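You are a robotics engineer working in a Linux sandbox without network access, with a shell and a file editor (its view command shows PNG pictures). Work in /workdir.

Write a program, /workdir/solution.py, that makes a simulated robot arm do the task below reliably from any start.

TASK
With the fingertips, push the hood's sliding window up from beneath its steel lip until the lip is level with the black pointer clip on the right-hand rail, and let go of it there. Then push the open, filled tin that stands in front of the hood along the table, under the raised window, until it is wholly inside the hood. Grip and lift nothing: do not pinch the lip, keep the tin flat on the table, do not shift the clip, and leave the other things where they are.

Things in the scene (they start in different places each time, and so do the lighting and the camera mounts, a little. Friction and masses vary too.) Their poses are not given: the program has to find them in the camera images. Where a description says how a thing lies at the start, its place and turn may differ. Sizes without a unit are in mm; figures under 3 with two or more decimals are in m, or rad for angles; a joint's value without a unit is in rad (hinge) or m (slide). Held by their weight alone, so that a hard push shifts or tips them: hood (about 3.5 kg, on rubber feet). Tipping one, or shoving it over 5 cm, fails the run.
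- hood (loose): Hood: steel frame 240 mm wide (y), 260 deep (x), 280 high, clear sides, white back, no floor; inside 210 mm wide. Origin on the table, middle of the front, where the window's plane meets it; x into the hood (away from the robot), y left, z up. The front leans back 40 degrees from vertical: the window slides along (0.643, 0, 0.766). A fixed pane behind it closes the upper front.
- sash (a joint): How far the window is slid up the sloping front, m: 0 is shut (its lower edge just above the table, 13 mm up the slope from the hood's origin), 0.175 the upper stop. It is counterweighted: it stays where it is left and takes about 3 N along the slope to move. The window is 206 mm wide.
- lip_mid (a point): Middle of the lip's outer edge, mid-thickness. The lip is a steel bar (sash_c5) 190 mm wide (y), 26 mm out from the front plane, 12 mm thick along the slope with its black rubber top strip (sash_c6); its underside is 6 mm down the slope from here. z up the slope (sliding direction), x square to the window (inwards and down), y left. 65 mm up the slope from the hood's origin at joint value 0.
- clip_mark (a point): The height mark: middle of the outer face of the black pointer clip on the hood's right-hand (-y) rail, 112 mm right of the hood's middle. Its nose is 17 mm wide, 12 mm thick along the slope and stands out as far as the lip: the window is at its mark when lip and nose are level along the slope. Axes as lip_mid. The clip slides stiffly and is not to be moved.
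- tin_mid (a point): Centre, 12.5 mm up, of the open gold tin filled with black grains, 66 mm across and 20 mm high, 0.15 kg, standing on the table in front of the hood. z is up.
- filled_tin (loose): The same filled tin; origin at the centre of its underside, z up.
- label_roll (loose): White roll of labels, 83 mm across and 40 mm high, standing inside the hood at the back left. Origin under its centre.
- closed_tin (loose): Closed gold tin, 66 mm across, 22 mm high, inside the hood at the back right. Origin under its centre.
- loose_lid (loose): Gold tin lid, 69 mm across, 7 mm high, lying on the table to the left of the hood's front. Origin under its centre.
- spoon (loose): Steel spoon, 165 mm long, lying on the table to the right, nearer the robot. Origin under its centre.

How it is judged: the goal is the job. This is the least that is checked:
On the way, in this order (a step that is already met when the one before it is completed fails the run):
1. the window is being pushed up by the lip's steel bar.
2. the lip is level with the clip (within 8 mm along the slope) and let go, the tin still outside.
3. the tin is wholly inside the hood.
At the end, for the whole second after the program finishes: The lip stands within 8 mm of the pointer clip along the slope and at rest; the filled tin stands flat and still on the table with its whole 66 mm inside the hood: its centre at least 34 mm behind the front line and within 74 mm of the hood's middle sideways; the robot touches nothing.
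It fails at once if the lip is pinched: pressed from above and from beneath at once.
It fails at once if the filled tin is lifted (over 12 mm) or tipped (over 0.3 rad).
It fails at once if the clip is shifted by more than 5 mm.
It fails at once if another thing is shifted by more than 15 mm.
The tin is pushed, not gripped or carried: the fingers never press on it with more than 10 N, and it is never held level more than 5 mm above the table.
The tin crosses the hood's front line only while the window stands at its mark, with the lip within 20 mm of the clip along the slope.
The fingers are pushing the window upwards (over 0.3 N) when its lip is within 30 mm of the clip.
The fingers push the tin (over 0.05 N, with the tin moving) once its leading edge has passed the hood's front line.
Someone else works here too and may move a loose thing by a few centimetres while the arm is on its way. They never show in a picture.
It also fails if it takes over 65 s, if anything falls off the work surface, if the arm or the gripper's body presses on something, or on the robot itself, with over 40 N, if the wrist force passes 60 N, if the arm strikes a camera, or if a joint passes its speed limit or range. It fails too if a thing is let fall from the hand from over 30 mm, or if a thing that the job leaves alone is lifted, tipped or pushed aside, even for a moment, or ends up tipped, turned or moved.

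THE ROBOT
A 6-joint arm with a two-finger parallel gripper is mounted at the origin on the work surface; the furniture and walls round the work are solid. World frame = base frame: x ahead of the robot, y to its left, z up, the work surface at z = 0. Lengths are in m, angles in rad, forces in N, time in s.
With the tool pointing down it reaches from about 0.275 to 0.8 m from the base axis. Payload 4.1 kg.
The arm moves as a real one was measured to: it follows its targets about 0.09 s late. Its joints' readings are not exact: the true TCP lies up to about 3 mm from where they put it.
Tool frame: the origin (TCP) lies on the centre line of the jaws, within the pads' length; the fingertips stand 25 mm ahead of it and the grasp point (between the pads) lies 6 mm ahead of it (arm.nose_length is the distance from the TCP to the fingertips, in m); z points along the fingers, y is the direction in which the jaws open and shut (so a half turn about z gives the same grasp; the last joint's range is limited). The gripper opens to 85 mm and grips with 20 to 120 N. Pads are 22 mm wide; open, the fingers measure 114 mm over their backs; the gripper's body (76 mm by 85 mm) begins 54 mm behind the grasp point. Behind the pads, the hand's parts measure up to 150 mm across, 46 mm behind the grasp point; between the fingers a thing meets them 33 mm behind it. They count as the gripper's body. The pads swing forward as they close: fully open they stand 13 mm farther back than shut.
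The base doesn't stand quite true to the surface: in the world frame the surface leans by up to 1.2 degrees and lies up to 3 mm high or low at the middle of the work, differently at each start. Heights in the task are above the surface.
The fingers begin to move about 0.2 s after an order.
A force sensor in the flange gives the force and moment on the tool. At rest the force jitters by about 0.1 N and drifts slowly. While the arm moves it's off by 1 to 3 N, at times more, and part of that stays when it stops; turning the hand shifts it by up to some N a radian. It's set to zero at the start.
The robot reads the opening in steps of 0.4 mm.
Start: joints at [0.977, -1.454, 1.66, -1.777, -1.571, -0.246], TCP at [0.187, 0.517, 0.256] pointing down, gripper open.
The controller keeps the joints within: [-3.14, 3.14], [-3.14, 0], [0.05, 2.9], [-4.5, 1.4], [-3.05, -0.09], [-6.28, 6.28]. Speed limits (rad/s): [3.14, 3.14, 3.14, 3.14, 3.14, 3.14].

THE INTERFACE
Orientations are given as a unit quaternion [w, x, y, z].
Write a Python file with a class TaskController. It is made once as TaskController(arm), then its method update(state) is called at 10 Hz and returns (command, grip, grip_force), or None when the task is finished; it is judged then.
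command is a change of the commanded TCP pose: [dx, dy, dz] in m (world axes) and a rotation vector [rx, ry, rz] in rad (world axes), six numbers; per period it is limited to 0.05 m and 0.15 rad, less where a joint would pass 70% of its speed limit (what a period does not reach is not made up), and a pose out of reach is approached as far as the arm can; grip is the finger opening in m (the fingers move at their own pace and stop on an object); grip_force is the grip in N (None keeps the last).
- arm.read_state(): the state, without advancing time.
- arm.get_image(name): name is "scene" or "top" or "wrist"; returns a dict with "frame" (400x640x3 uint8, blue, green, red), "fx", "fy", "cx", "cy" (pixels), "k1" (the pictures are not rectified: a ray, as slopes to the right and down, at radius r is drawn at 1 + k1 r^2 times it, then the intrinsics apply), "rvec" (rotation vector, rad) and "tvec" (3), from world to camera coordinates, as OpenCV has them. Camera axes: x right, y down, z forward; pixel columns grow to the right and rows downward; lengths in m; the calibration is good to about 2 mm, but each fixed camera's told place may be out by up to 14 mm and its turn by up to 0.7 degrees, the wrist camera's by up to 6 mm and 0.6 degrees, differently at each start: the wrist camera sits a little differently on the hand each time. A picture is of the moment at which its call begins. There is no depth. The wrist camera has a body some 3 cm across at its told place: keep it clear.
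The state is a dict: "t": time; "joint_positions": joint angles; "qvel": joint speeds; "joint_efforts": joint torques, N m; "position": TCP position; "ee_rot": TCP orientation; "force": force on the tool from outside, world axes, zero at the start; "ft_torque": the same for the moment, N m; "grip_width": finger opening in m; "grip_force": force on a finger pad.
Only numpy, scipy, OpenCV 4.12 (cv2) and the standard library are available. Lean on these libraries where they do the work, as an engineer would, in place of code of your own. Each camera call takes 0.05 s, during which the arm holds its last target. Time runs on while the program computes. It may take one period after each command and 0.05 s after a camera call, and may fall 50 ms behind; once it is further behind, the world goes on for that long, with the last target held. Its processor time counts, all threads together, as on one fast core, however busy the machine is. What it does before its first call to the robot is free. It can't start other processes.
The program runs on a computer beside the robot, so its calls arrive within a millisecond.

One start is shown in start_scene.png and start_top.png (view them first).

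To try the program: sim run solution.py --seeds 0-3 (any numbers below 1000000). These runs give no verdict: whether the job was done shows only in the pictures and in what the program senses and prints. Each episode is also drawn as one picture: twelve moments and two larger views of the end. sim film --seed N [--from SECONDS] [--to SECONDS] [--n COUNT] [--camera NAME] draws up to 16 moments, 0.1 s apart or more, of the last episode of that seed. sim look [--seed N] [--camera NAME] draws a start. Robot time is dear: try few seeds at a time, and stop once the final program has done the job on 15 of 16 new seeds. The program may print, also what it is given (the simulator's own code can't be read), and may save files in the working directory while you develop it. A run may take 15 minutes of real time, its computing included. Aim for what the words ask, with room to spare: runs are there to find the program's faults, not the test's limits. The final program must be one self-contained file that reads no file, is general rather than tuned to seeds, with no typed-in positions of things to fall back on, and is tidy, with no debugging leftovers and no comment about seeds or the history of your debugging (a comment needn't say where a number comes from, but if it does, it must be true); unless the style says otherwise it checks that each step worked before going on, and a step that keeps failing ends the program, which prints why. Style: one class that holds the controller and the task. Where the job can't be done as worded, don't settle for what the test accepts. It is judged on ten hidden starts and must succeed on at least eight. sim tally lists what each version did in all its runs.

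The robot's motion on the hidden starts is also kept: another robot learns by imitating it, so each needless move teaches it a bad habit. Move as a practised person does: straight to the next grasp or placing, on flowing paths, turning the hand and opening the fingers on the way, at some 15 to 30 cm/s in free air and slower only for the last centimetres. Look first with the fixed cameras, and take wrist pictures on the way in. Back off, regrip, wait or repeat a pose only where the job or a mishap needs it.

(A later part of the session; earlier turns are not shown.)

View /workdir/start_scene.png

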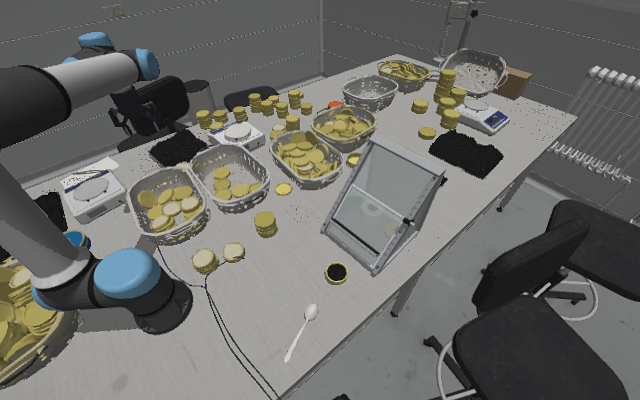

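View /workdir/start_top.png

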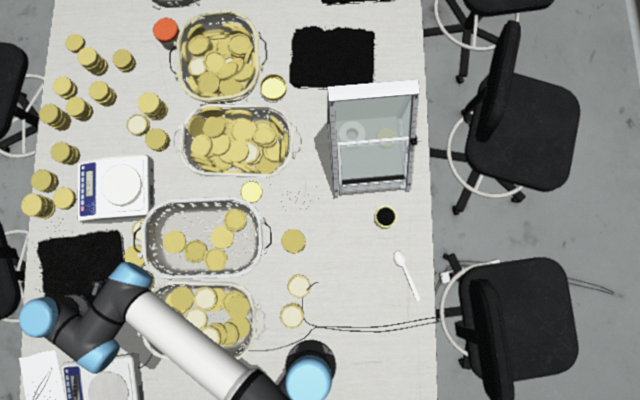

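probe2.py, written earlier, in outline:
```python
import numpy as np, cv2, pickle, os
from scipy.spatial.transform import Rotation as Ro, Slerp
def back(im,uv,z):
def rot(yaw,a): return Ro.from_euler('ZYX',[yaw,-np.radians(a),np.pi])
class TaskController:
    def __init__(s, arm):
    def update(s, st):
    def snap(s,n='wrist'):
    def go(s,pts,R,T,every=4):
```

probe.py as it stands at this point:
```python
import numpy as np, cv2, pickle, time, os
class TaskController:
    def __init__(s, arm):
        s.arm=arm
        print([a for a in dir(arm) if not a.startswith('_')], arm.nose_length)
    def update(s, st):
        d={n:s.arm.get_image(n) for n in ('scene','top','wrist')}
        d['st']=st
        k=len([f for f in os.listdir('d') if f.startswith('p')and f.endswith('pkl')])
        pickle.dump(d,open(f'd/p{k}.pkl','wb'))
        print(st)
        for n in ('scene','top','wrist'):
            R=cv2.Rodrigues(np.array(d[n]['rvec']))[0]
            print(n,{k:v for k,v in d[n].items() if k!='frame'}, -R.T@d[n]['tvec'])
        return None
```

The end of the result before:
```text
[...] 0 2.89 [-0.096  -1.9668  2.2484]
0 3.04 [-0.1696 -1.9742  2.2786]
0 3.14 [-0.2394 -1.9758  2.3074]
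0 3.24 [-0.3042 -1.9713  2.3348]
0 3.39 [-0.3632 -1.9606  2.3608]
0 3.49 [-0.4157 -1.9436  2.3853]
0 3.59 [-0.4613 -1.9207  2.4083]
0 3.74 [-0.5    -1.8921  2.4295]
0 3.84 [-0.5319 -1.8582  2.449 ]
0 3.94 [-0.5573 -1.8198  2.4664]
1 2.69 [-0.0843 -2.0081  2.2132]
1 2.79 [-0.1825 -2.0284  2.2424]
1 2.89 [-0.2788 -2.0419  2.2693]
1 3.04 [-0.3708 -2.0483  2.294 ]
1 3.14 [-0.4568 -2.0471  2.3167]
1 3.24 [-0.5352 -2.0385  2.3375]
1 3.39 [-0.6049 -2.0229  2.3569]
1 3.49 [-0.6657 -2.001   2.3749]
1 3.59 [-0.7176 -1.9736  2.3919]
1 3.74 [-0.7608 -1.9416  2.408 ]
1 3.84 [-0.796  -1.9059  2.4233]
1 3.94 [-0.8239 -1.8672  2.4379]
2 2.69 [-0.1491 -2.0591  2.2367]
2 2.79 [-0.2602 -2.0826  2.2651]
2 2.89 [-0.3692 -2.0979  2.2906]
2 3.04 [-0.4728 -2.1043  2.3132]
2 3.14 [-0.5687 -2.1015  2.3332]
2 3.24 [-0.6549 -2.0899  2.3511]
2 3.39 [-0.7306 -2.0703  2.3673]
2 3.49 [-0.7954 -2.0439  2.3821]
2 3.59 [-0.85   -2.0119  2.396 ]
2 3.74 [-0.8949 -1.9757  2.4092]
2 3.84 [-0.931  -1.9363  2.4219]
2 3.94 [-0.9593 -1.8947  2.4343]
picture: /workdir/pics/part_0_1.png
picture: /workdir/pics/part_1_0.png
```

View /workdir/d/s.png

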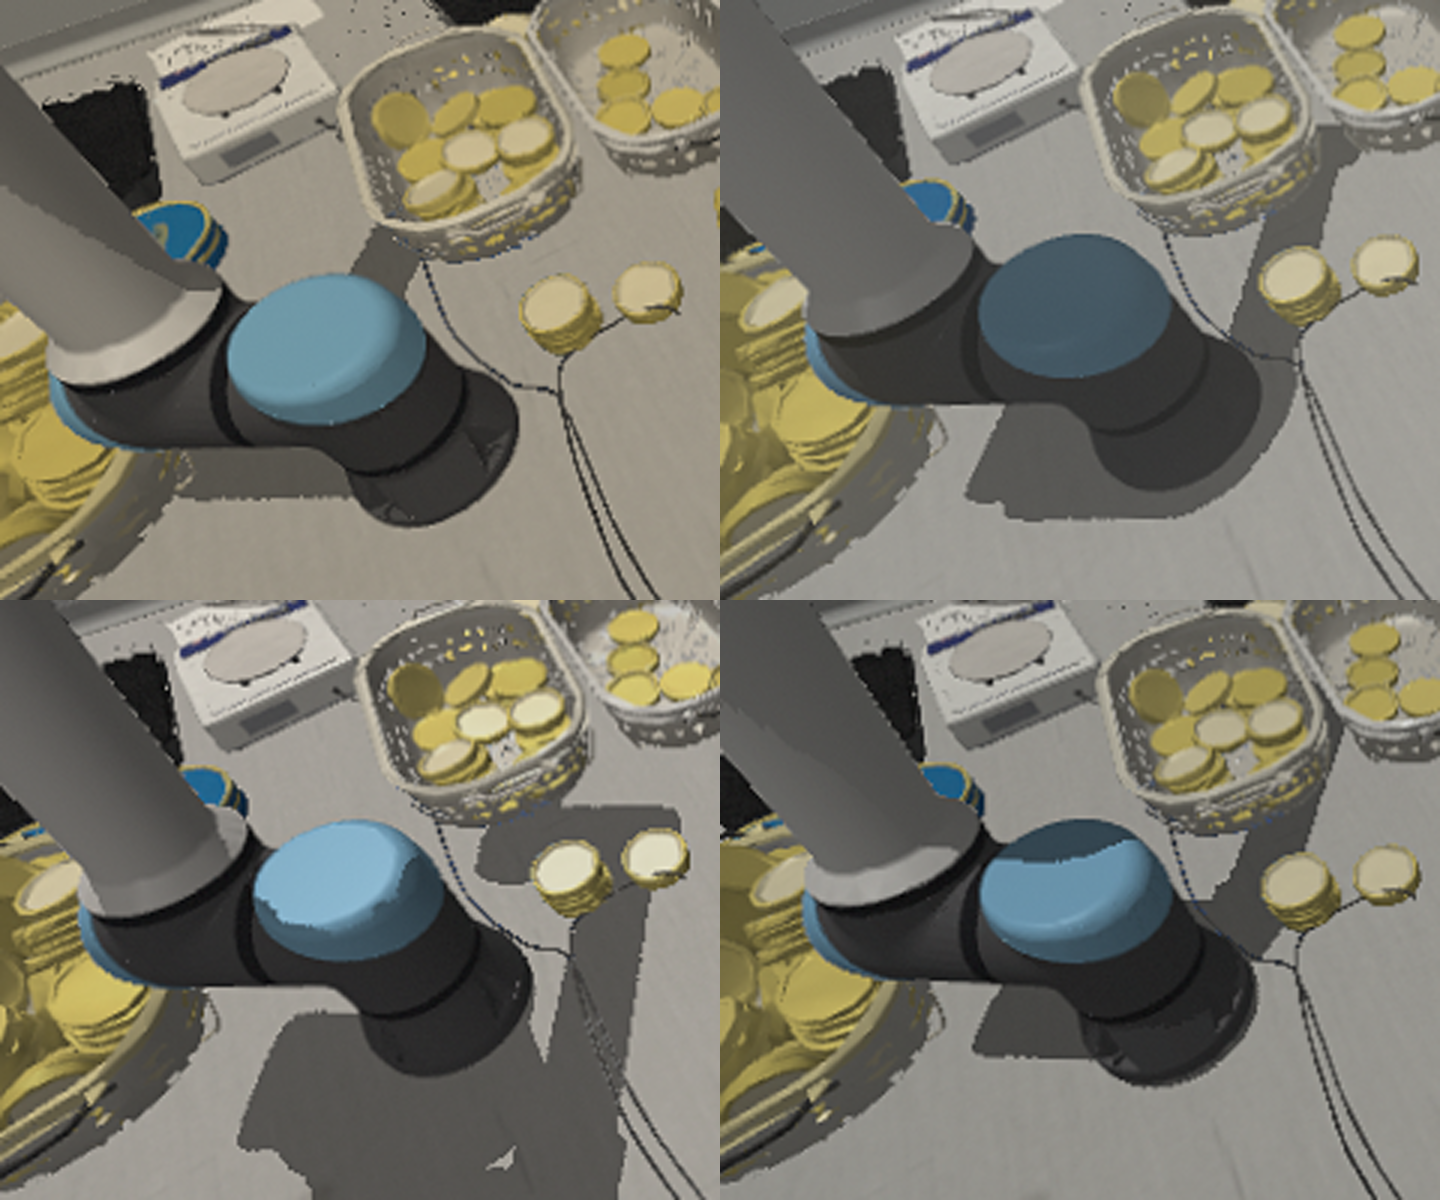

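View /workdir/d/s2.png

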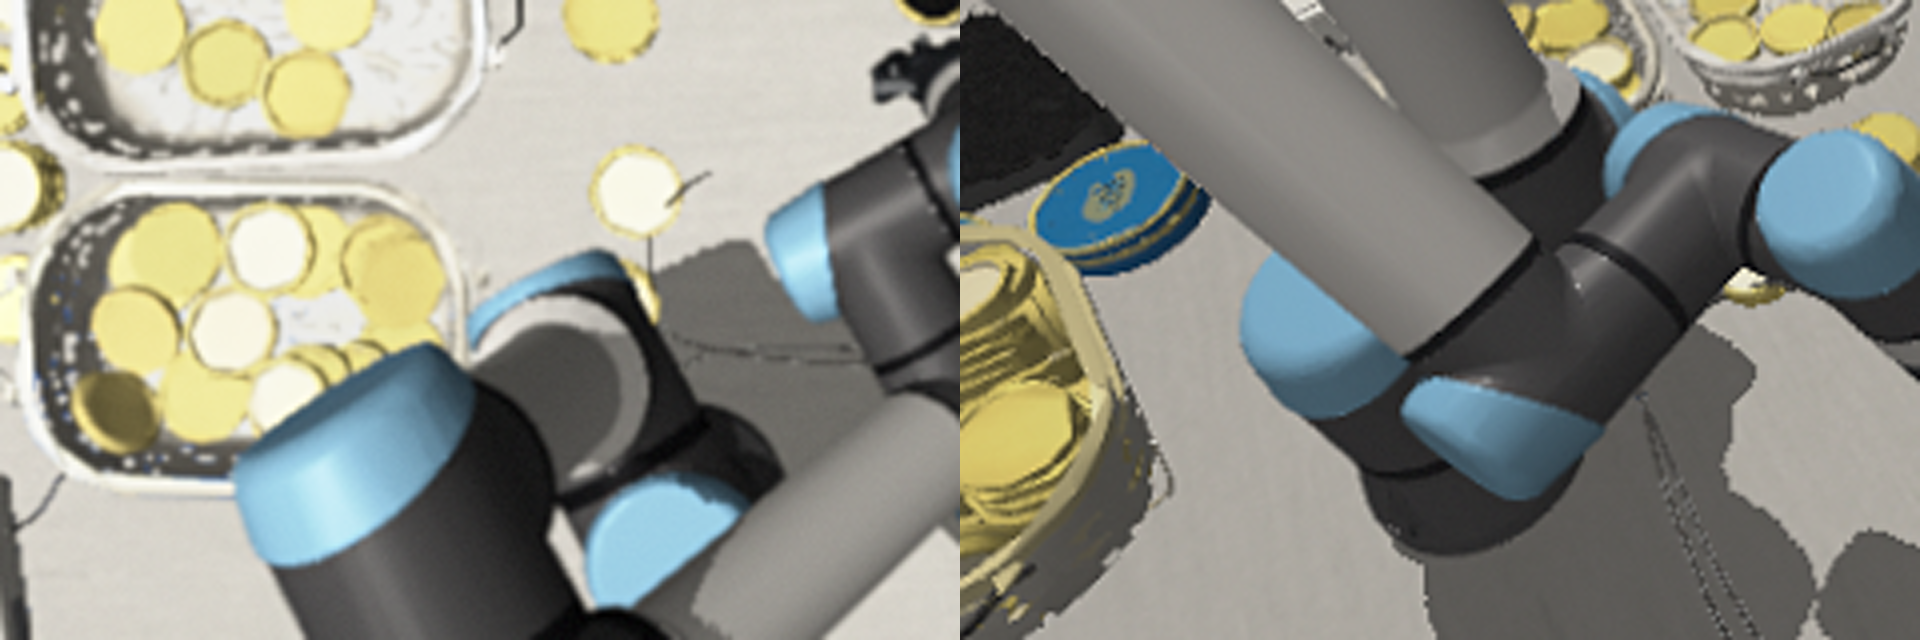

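```bash
cd /workdir; cat > probe3.py <<'E'
import numpy as np
from scipy.spatial.transform import Rotation as Ro
np.set_printoptions(precision=3,suppress=True,linewidth=150)
def fk(q,L=0.1483):
    d=[.1625,0,0,.1333,.0997,.0996+L];a=[0,-.425,-.3922,0,0,0];al=[np.pi/2,0,0,np.pi/2,-np.pi/2,0]
    T=np.diag([-1.,-1,1,1])
    for i in range(6):
        c,s,ca,sa=np.cos(q[i]),np.sin(q[i]),np.cos(al[i]),np.sin(al[i])
        T=T@np.array([[c,-s*ca,s*sa,a[i]*c],[s,c*ca,-c*sa,a[i]*s],[0,sa,ca,d[i]],[0,0,0,1]])
    return T
class TaskController:
    def __init__(s, arm): s.g=s.run()
    def update(s, st):
        s.st=st
        return next(s.g,None)
    def run(s):
        q=s.st['joint_positions'].copy()
        for g,N in(([.3,-1.35,1.25,-1.47,-1.57,-.25],14),([-.95,-1.35,1.25,-1.47,-1.57,-.25],28)):
            dq=(np.array(g)-q)/N
            for i in range(N):
                A,B=fk(q),fk(q+dq);q=q+dq
                if N>20:print(round(s.st['t'],1),s.st['joint_positions'][:2],s.st['joint_efforts'][:2])
                yield np.r_[B[:3,3]-A[:3,3],Ro.from_matrix(B[:3,:3]@A[:3,:3].T).as_rotvec()],.085,20
E
sim run probe3.py --seeds 0-1
```

```text
seed 0: stopped at 2.94 s: the arm or the gripper's body pressed on something with over 40 N (arm upper on sieve_1_c4) (2.94 s)
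  peaks (forces smoothed over 0.04 s; joint_speed as a share of its limit): {'wrist_N': 3.01, 'joint_speed': 0.15}
  printed:
    1.4 [ 0.34  -1.357] [  0.27  -33.236]
    1.5 [ 0.293 -1.352] [  1.4   -33.062]
    1.6 [ 0.248 -1.351] [  0.407 -33.398]
    1.7 [ 0.203 -1.351] [  0.241 -33.268]
    1.8 [ 0.159 -1.351] [  0.241 -33.21 ]
    1.9 [ 0.114 -1.351] [  0.218 -33.174]
    2.0 [ 0.069 -1.351] [  0.226 -33.15 ]
    2.1 [ 0.025 -1.352] [  0.212 -33.119]
    2.2 [-0.02  -1.352] [  0.213 -33.104]
    2.3 [-0.065 -1.352] [  0.209 -33.06 ]
    2.4 [-0.109 -1.352] [  0.206 -33.058]
    2.5 [-0.154 -1.352] [  0.184 -33.021]
    2.6 [-0.199 -1.352] [  0.184 -33.019]
    2.7 [-0.244 -1.352] [  0.186 -32.996]
    2.8 [-0.288 -1.352] [  0.189 -32.961]
    2.9 [-0.333 -1.352] [  0.171 -32.939]
seed 1: stopped at 2.90 s: the arm or the gripper's body pressed on something with over 40 N (arm upper on sieve_1_c4) (2.9 s)
  peaks (forces smoothed over 0.04 s; joint_speed as a share of its limit): {'wrist_N': 3.01, 'joint_speed': 0.15}
  printed:
    1.4 [ 0.34  -1.357] [  0.146 -32.397]
    1.5 [ 0.293 -1.352] [  1.325 -32.203]
    1.6 [ 0.248 -1.351] [  0.337 -32.582]
    1.7 [ 0.203 -1.351] [  0.228 -32.415]
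    1.8 [ 0.158 -1.351] [  0.262 -32.395]
    1.9 [ 0.114 -1.351] [  0.273 -32.411]
    2.0 [ 0.069 -1.351] [  0.303 -32.387]
    2.1 [ 0.024 -1.352] [  0.361 -32.385]
    2.2 [-0.02  -1.352] [  0.372 -32.366]
    2.3 [-0.065 -1.352] [  0.409 -32.373]
    2.4 [-0.11  -1.352] [  0.429 -32.399]
    2.5 [-0.154 -1.352] [  0.436 -32.396]
    2.6 [-0.199 -1.352] [  0.459 -32.398]
    2.7 [-0.244 -1.352] [  0.494 -32.401]
    2.8 [-0.288 -1.352] [  0.522 -32.393]
seed 0 drawn, picture: /workdir/pics/film_9_0.png
seed 1 drawn, picture: /workdir/pics/film_9_1.png
2 run
```

```bash
cd /workdir; cat > orth.py <<'E'
import pickle,cv2,numpy as np
Q=pickle.load(open('d/q0.pkl','rb'))
def proj(im,P):
    K=np.array([[im['fx'],0,im['cx']],[0,im['fy'],im['cy']],[0,0,1]])
    return cv2.projectPoints(P.reshape(-1,3),im['rvec'],im['tvec'],K,np.array([im['k1'],0,0,0]))[0].reshape(P.shape[:-1]+(2,)).astype(np.float32)
rows=[]
for z in(.09,.12):
  X,Y=np.meshgrid(np.arange(.4,-.1,-.001),np.arange(.5,0,-.001),indexing='ij');P=np.dstack([X,Y,X*0+z]);r=[]
  for i in(-2,1,7,8):
    m=proj(Q[i],P);o=cv2.remap(Q[i]['frame'],m[...,0],m[...,1],cv2.INTER_CUBIC)
    o[::100]=(0,0,255);o[:,::100]=(0,0,255);cv2.circle(o,(500,400),200,(0,255,0));cv2.circle(o,(500,400),138,(0,255,0));r.append(o)
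  rows.append(np.hstack(r))
cv2.imwrite('d/s.png',np.vstack(rows))
E
python3 orth.py
```

View /workdir/d/s.png

View /workdir/pics/film_9_1.png

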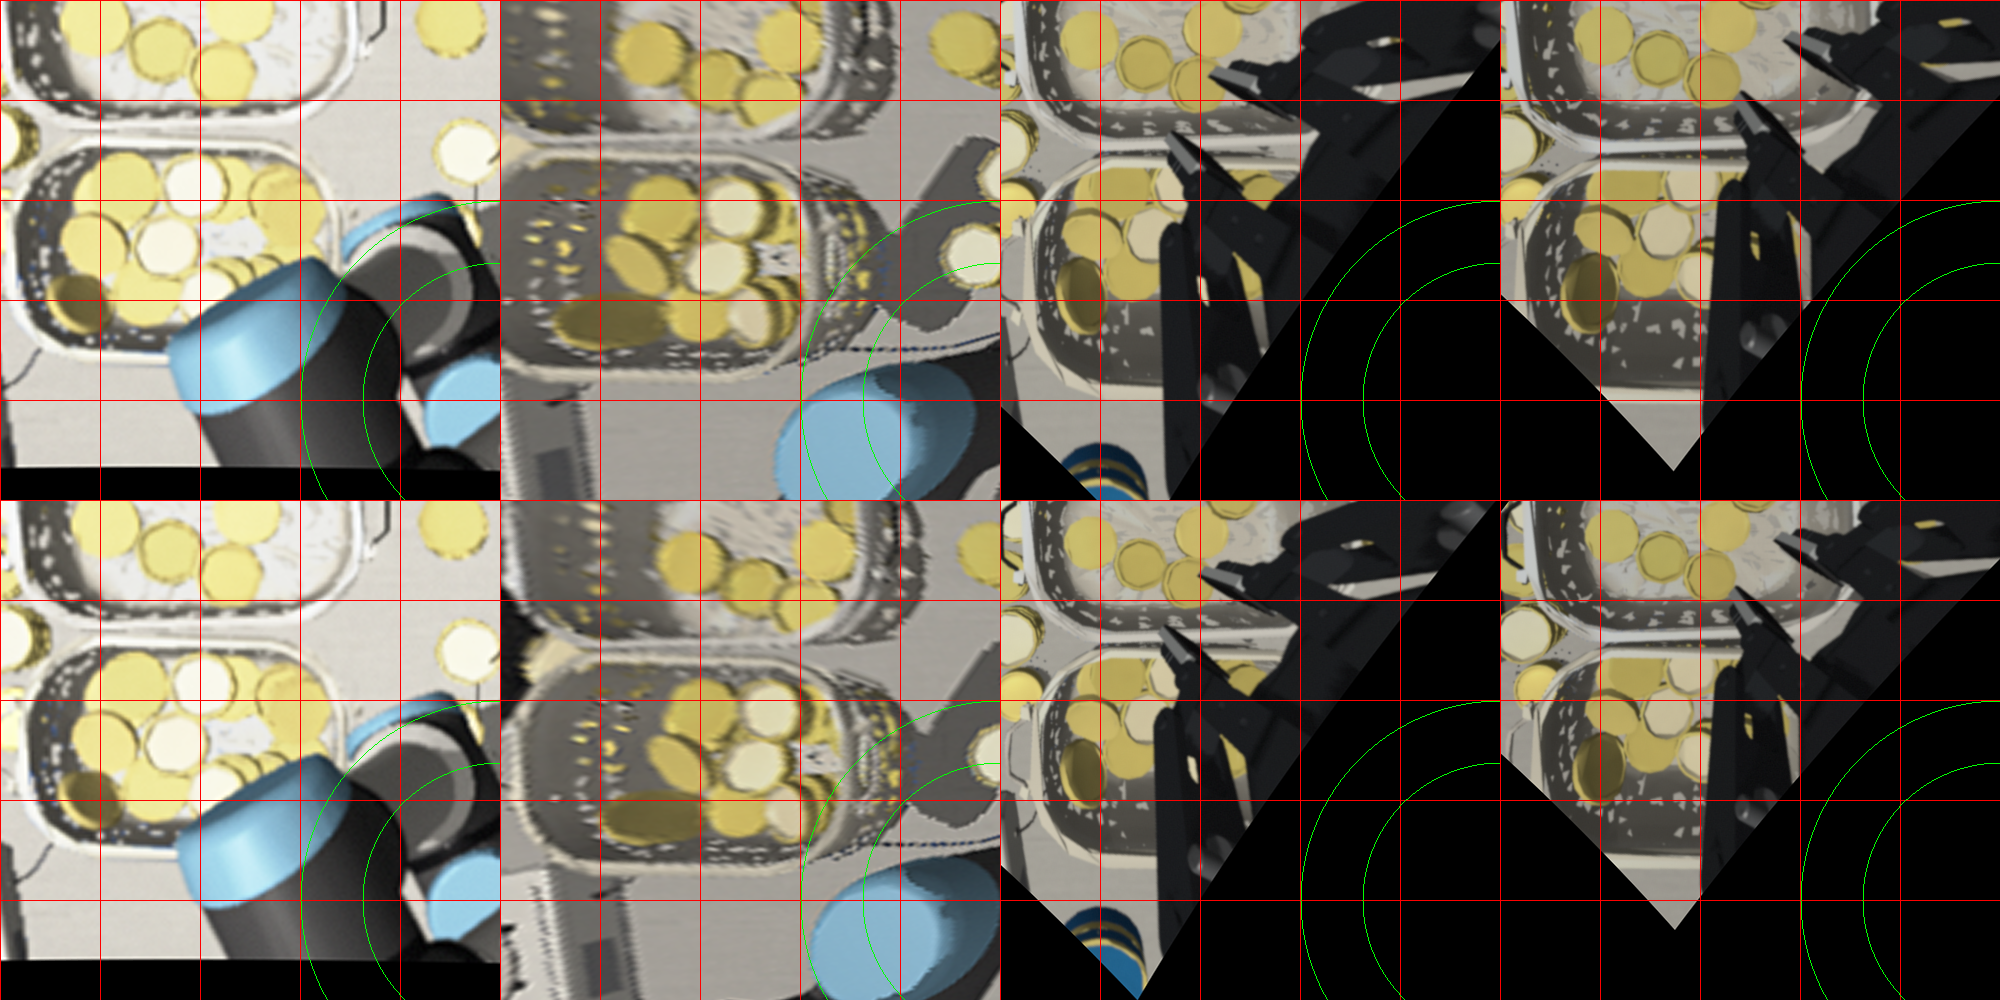

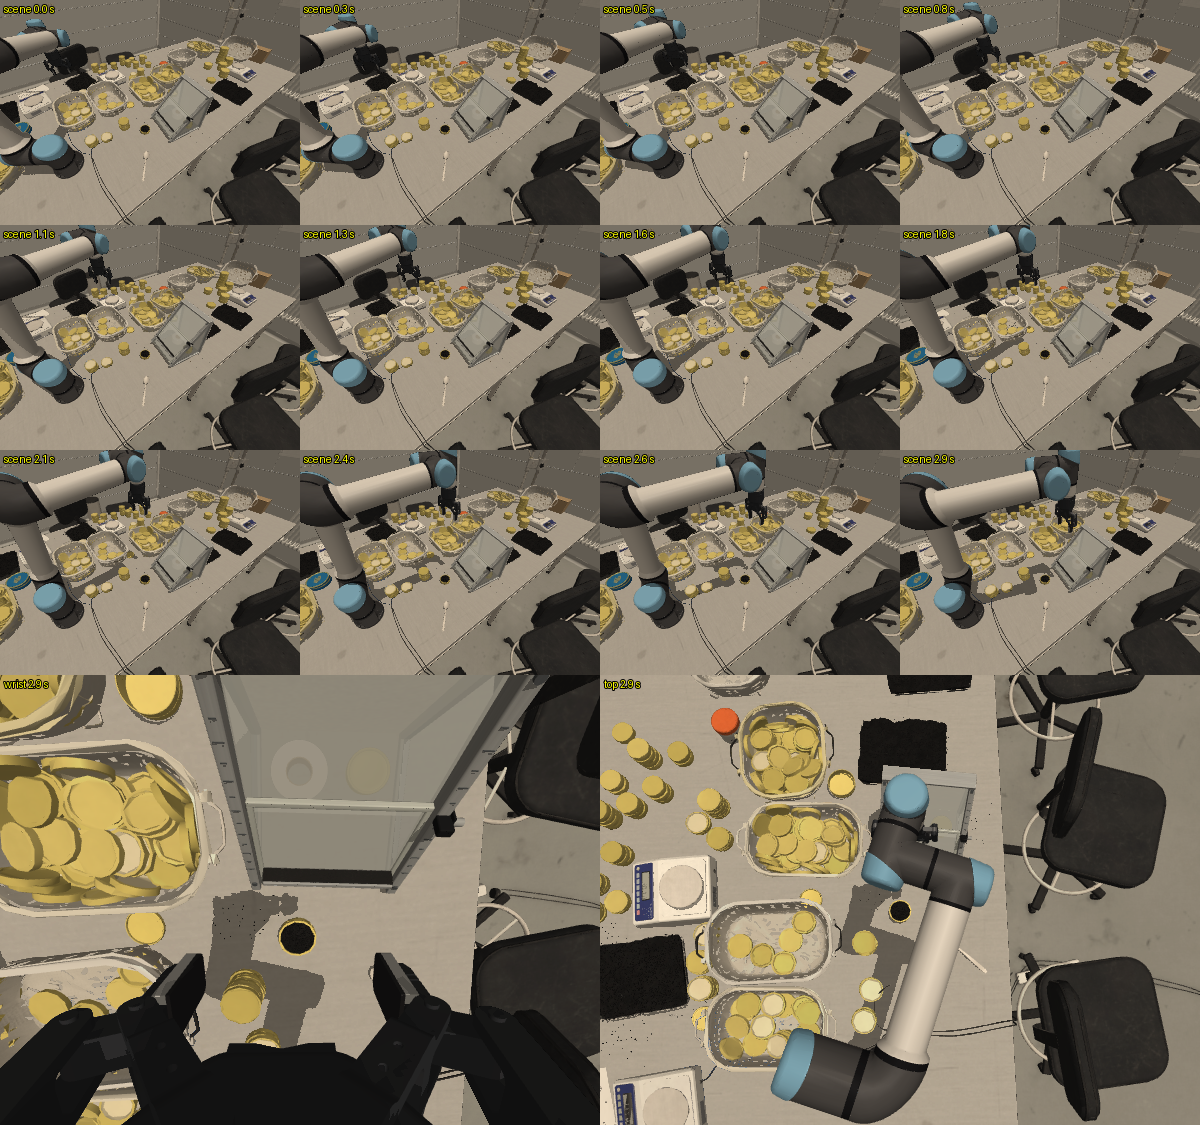

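```bash
cd /workdir; cat > mk3.sh <<'E'
# q2 q3 q4 seeds
sed "s/-1.35,1.25,-1.47/$1,$2,$3/g; s/if N>20:print/if N>20 and i>7:print/" probe3.py > probe4.py
echo "== q2 $1"; sim run probe4.py --seeds $4 | grep -v -e peaks -e printed -e drawn | awk '/^seed/{if(l)print l;l="";print;next} /\[/{l=$0; e=e" "$(NF-1)} END{print l; print e}'
E
bash mk3.sh -1.62 1.6 -1.55 0; bash mk3.sh -2.2 2.1 -1.6 0;  bash mk3.sh -1.05 0.8 -1.32 0
```

```text
== q2 -1.62
seed 0: stopped at 2.98 s: the arm or the gripper's body pressed on something with over 40 N (arm upper on sieve_1_c4) (2.98 s)
    2.9 [-0.333 -1.622] [  0.294 -20.843]
 0.345 0.339 0.336 0.313 0.312 0.312 0.313 0.294
== q2 -2.2
seed 0: stopped at 2.98 s: the arm or the gripper's body pressed on something with over 40 N (arm upper on sieve_1_c4) (2.98 s)
    2.9 [-0.334 -2.203] [0.531 3.566]
 [0.612 [0.606 [0.601 [0.575 [0.571 [0.569 [0.565 [0.531
== q2 -1.05
seed 0: stopped at 2.93 s: the arm or the gripper's body pressed on something with over 40 N (arm upper on sieve_1_c4) (2.93 s)
    2.9 [-0.333 -1.053] [ -3.1   -45.704]
 0.08 0.076 0.075 0.054 -45.13 0.06 0.064 -3.1
```

```bash
cd /workdir; python3 - <<'E'
s=open('probe3.py').read()
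s=s.replace("([.3,-1.35,1.25,-1.47,-1.57,-.25],14),([-.95,-1.35,1.25,-1.47,-1.57,-.25],28)","([.05,-1.5,1.35,-1.42,-1.57,-.25],10),([-.79,-1.5,1.35,-1.42,-1.57,-.25],21)")
open('probe4.py','w').write(s)
E
sim run probe4.py --seeds 2-13 > d/sweep.txt; grep -v -e peaks -e printed -e drawn d/sweep.txt | awk '/^seed/{if(l)print l;l="";print;next} /\[/{l=$0} END{print l}'; grep -A24 '^seed 2: ' d/sweep.txt
```

```text
seed 2: ran (4.4 s)
    3.0 [-0.717 -1.551] [  0.159 -23.697]
seed 3: ran (4.4 s)
    3.0 [-0.717 -1.551] [  0.335 -24.534]
seed 4: stopped at 2.02 s: the arm or the gripper's body pressed on something with over 40 N (arm upper on sieve_1_c4) (2.02 s)
    2.0 [-0.301 -1.542] [  0.494 -23.96 ]
seed 5: ran (4.4 s)
    3.0 [-0.717 -1.551] [  0.062 -23.48 ]
seed 6: stopped at 1.97 s: the arm or the gripper's body pressed on something with over 40 N (arm upper on sieve_1_c4) (1.97 s)
    1.9 [-0.259 -1.54 ] [  0.307 -23.818]
seed 7: ran (4.4 s)
    3.0 [-0.717 -1.551] [  0.054 -23.843]
seed 8: ran (4.4 s)
    3.0 [-0.717 -1.551] [  0.63  -23.844]
seed 9: ran (4.4 s)
    3.0 [-0.717 -1.551] [  0.819 -23.748]
seed 10: stopped at 1.98 s: the arm or the gripper's body pressed on something with over 40 N (arm upper on sieve_1_c4) (1.98 s)
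    1.9 [-0.259 -1.54 ] [  0.207 -23.786]
seed 11: ran (4.4 s)
    3.0 [-0.717 -1.551] [  0.699 -24.48 ]
seed 12: ran (4.4 s)
    3.0 [-0.717 -1.551] [  0.78  -24.768]
seed 13: stopped at 2.07 s: the arm or the gripper's body pressed on something with over 40 N (arm upper on sieve_1_c4) (2.07 s)
    2.0 [-0.301 -1.542] [  0.291 -23.85 ]
seed 2: ran (4.4 s)
  peaks (forces smoothed over 0.04 s; joint_speed as a share of its limit): {'wrist_N': 5.13, 'joint_speed': 0.3}
  printed:
    1.0 [ 0.156 -1.519] [  1.016 -26.553]
    1.1 [ 0.077 -1.527] [ 11.34  -22.382]
    1.2 [ 0.03  -1.529] [  1.465 -25.   ]
    1.3 [-0.011 -1.531] [  0.292 -25.066]
    1.4 [-0.052 -1.533] [  0.218 -24.976]
    1.5 [-0.094 -1.534] [  0.21  -24.876]
    1.6 [-0.135 -1.536] [  0.223 -24.783]
    1.7 [-0.176 -1.537] [  0.203 -24.675]
    1.8 [-0.218 -1.539] [  0.205 -24.566]
    1.9 [-0.259 -1.54 ] [  0.211 -24.497]
    2.0 [-0.301 -1.542] [  0.183 -24.408]
    2.1 [-0.342 -1.543] [  0.173 -24.311]
    2.2 [-0.384 -1.544] [  0.166 -24.23 ]
    2.3 [-0.425 -1.545] [  0.188 -24.157]
    2.4 [-0.467 -1.546] [  0.161 -24.078]
    2.5 [-0.508 -1.547] [  0.169 -24.034]
    2.6 [-0.55  -1.548] [  0.13 -23.94]
    2.7 [-0.592 -1.549] [  0.154 -23.873]
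    2.8 [-0.633 -1.55 ] [  0.15  -23.818]
    2.9 [-0.675 -1.551] [  0.14  -23.765]
    3.0 [-0.717 -1.551] [  0.159 -23.697]
seed 3: ran (4.4 s)
```

```bash
cd /workdir; rm d/p?.pkl; cat > probe.py <<'E'
import pickle, zlib
class TaskController:
    def __init__(s, arm): s.arm=arm
    def update(s, st):
        d={n:s.arm.get_image(n) for n in ('scene','top','wrist')}
        d['st']=st; k='%08x'%zlib.crc32(d['top']['tvec'].tobytes())
        pickle.dump(d,open(f'd/start_{k}.pkl','wb')); print('id',k)
E
sim run probe.py --seeds 0-19 | awk '/^seed .*ran/{s=$2} / id /{sub(":","",s); system("mv d/start_"$2".pkl d/p"s".pkl")}'; ls d
cat > v3.py <<'E'
import pickle,cv2,numpy as np
from probe2 import back
np.set_printoptions(precision=3,suppress=True,linewidth=150)
W=[]
for k in range(20):
    d=pickle.load(open(f'd/p{k}.pkl','rb'));im=d['top'];g=im['frame'].max(2)
    lo,hi=np.percentile(g,[2,75])
    n,lab,ss,c=cv2.connectedComponentsWithStats((g<lo+.33*(hi-lo)).astype(np.uint8));lip=tin=None
    for i in range(1,n):
        if 100<ss[i,4]<600:
            P=back(im,np.argwhere(lab==i)[:,::-1],.07);m=P.mean(0)
            if .25<m[0]<.8 and -.35<m[1]<0.05:
                w,v=np.linalg.eigh(np.cov(P[:,:2].T));L=np.sqrt(12*w)
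                if .17<L[1]<.21: lip=m; yaw=np.arctan(-v[0,1]/v[1,1])
                if .04<L[0] and L[1]<.055: tin=back(im,c[i],.02)[0]
    r=tin-lip;print(k,lo,hi,lip,round(np.degrees(yaw),1),tin,np.array([r[0]*np.cos(yaw)+r[1]*np.sin(yaw),-r[0]*np.sin(yaw)+r[1]*np.cos(yaw)]), round(.247*(tin[0]-.04)+.969*tin[1],3))
    if k<8:f=d['wrist']['frame'];W.append(cv2.resize(np.hstack([f[220:320,170:260],f[220:320,385:475]]),None,fx=5,fy=5,interpolation=cv2.INTER_CUBIC))
cv2.imwrite('d/s.png',(255*(np.vstack([np.hstack(W[i:i+2]) for i in range(0,8,2)])/255)**.7).astype(np.uint8))
E
python3 v3.py
```

View /workdir/d/s.png

```text
p0.pkl
p1.pkl
p10.pkl
p11.pkl
p12.pkl
p13.pkl
p14.pkl
p15.pkl
p16.pkl
p17.pkl
p18.pkl
p19.pkl
p2.pkl
p3.pkl
p4.pkl
p5.pkl
p6.pkl
p7.pkl
p8.pkl
p9.pkl
q0.pkl
s.png
s2.png
scene.png
sweep.txt
top.png
w.png
0 19.0 197.0 [ 0.546 -0.132  0.07 ] 6.7 [ 0.437 -0.098  0.02 ] [-0.104  0.046] 0.003
1 17.0 203.0 [ 0.573 -0.092  0.07 ] -6.8 [ 0.455 -0.037  0.02 ] [-0.123  0.042] 0.067
2 18.0 210.0 [ 0.522 -0.176  0.07 ] 6.2 [ 0.401 -0.197  0.02 ] [-0.123 -0.008] -0.102
3 18.0 200.0 [ 0.598 -0.141  0.07 ] 1.6 [ 0.483 -0.178  0.02 ] [-0.116 -0.034] -0.063
4 14.0 218.0 [ 0.582 -0.118  0.07 ] 1.5 [ 0.455 -0.134  0.02 ] [-0.128 -0.012] -0.027
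5 14.0 222.0 [ 0.592 -0.13   0.07 ] -4.4 [ 0.472 -0.166  0.02 ] [-0.117 -0.045] -0.055
6 22.0 209.0 [ 0.588 -0.149  0.07 ] -1.8 [ 0.458 -0.161  0.02 ] [-0.13  -0.016] -0.053
7 14.0 205.0 [ 0.599 -0.104  0.07 ] -4.6 [ 0.467 -0.063  0.02 ] [-0.135  0.03 ] 0.044
8 15.0 225.0 [ 0.521 -0.182  0.07 ] 4.7 [ 0.389 -0.206  0.02 ] [-0.134 -0.013] -0.114
9 15.0 214.0 [ 0.575 -0.259  0.07 ] -5.7 [ 0.449 -0.238  0.02 ] [-0.127  0.009] -0.129
10 23.0 209.0 [ 0.533 -0.133  0.07 ] -4.7 [ 0.392 -0.157  0.02 ] [-0.139 -0.036] -0.066
11 17.0 204.0 [ 0.535 -0.105  0.07 ] -7.9 [ 0.402 -0.123  0.02 ] [-0.13  -0.036] -0.03
12 15.0 206.0 [ 0.62  -0.114  0.07 ] 2.6 [ 0.478 -0.092  0.02 ] [-0.141  0.029] 0.019
13 29.0 197.0 [ 0.613 -0.093  0.07 ] -4.3 [ 0.497 -0.133  0.02 ] [-0.113 -0.048] -0.016
14 16.0 210.0 [ 0.554 -0.103  0.07 ] 6.9 [ 0.434 -0.096  0.02 ] [-0.118  0.022] 0.004
15 31.0 217.0 [ 0.52  -0.168  0.07 ] -7.9 [ 0.401 -0.167  0.02 ] [-0.119 -0.015] -0.073
16 15.0 216.0 [ 0.559 -0.107  0.07 ] 4.0 [ 0.417 -0.069  0.02 ] [-0.139  0.048] 0.026
17 30.0 201.0 [ 0.523 -0.124  0.07 ] -4.7 [ 0.407 -0.099  0.02 ] [-0.118  0.015] -0.005
18 17.0 204.0 [ 0.607 -0.144  0.07 ] -7.4 [ 0.481 -0.12   0.02 ] [-0.128  0.008] -0.007
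19 19.0 208.0 [ 0.573 -0.175  0.07 ] -7.5 [ 0.464 -0.157  0.02 ] [-0.111  0.003] -0.048
```

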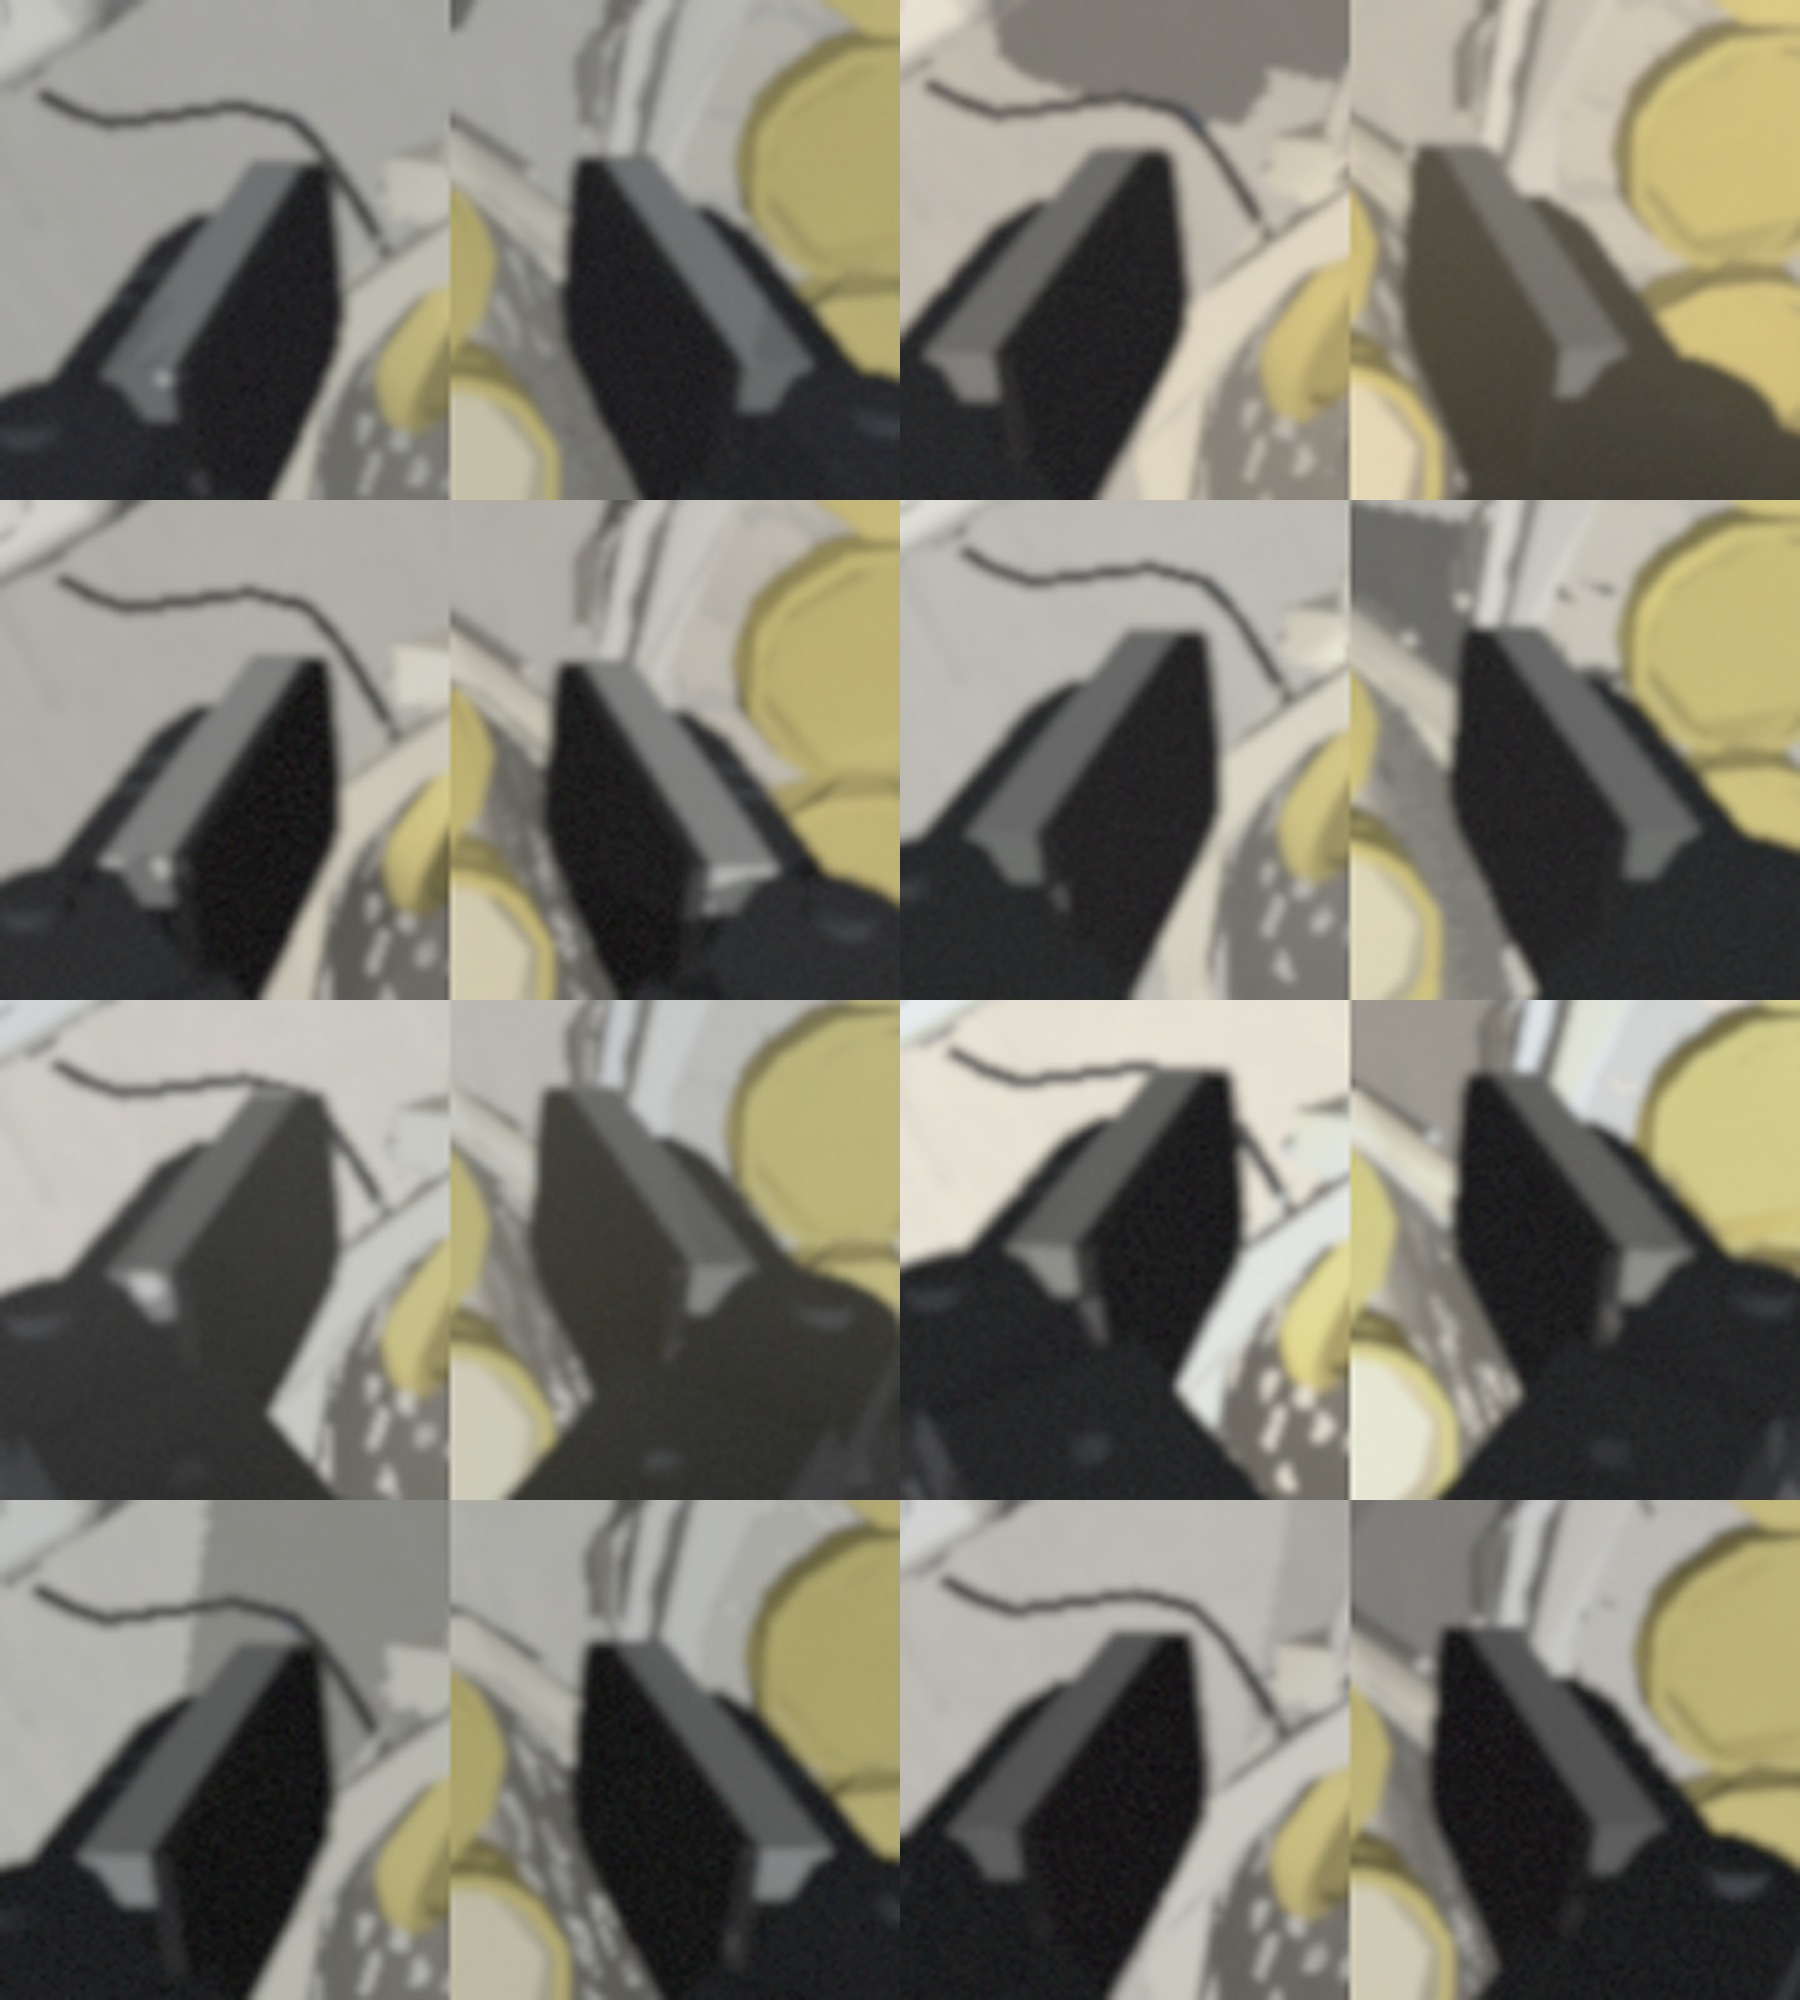

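```bash
cd /workdir; cat > v4.py <<'E'
import pickle,cv2,numpy as np
Q=pickle.load(open('d/q0.pkl','rb'))
def z(i,x0,y0,w,h,f): return cv2.resize(Q[i]['frame'][y0:y0+h,x0:x0+w],None,fx=f,fy=f,interpolation=cv2.INTER_CUBIC)
a=np.hstack([z(14,520,30,100,80,6),z(15,500,0,100,80,6),z(22,420,190,100,80,6)])
b=np.hstack([z(20,470,60,100,80,6),z(18,150,180,100,80,6),z(18,410,180,100,80,6)])
c=np.hstack([z(14,230,160,100,80,6),z(28,250,110,150,120,4),z(14,0,220,150,120,4)])
cv2.imwrite('d/s.png',(255*(np.vstack([a,b,c])/255)**.6).astype(np.uint8))
# top faces of the stacks
def ray(im,uv):
    K=np.array([[im['fx'],0,im['cx']],[0,im['fy'],im['cy']],[0,0,1]])
    n=cv2.undistortPoints(np.array(uv,float).reshape(-1,1,2),K,np.array([im['k1'],0,0,0])).ravel()
    R=cv2.Rodrigues(im['rvec'])[0];r=np.r_[n,1]@R;return -R.T@im['tvec'],r/np.linalg.norm(r)
def tri(obs):
    A=0;b=0
    for i,uv in obs:
        C,r=ray(Q[i],uv);M=np.eye(3)-np.outer(r,r);A=A+M;b=b+M@C
    return np.linalg.solve(A,b)
print(tri([(10,(321,271)),(12,(183,250)),(13,(111,256)),(14,(41,281))]),'lid',tri([(11,(251,120)),(12,(184,116)),(13,(123,124)),(14,(70,140))]))
print('boltL',tri([(10,(437,266)),(12,(333,213)),(14,(237,210)),(18,(165,251)),(25,(198,157))]),'boltR',tri([(12,(509,278)),(14,(461,252)),(18,(475,251)),(25,(429,157))]))
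print('topbolts',tri([(22,(141,32)),(21,(122,-30))]))
from probe2 import back
for i in(0,1): print([back(Q[i],u,.04) for u in ([(280,283),(277,312)] if i==0 else [(215,258),(245,249)])])
E
python3 v4.py
```

View /workdir/d/s.png

```text
[0.36592302 0.04921842 0.06128111] lid [0.50244181 0.15574195 0.00614784]
boltL [ 0.46786895 -0.07088685  0.03690537] boltR [ 0.49328605 -0.2900111   0.03205657]
topbolts [ 0.70171193 -0.01611749  0.23489046]
[array([[0.2621233 , 0.09355377, 0.04      ]]), array([[0.17559441, 0.10428176, 0.04      ]])]
[array([[ 0.13633994, -0.01275237,  0.04      ]]), array([[ 0.22399063, -0.03542464,  0.04      ]])]
```

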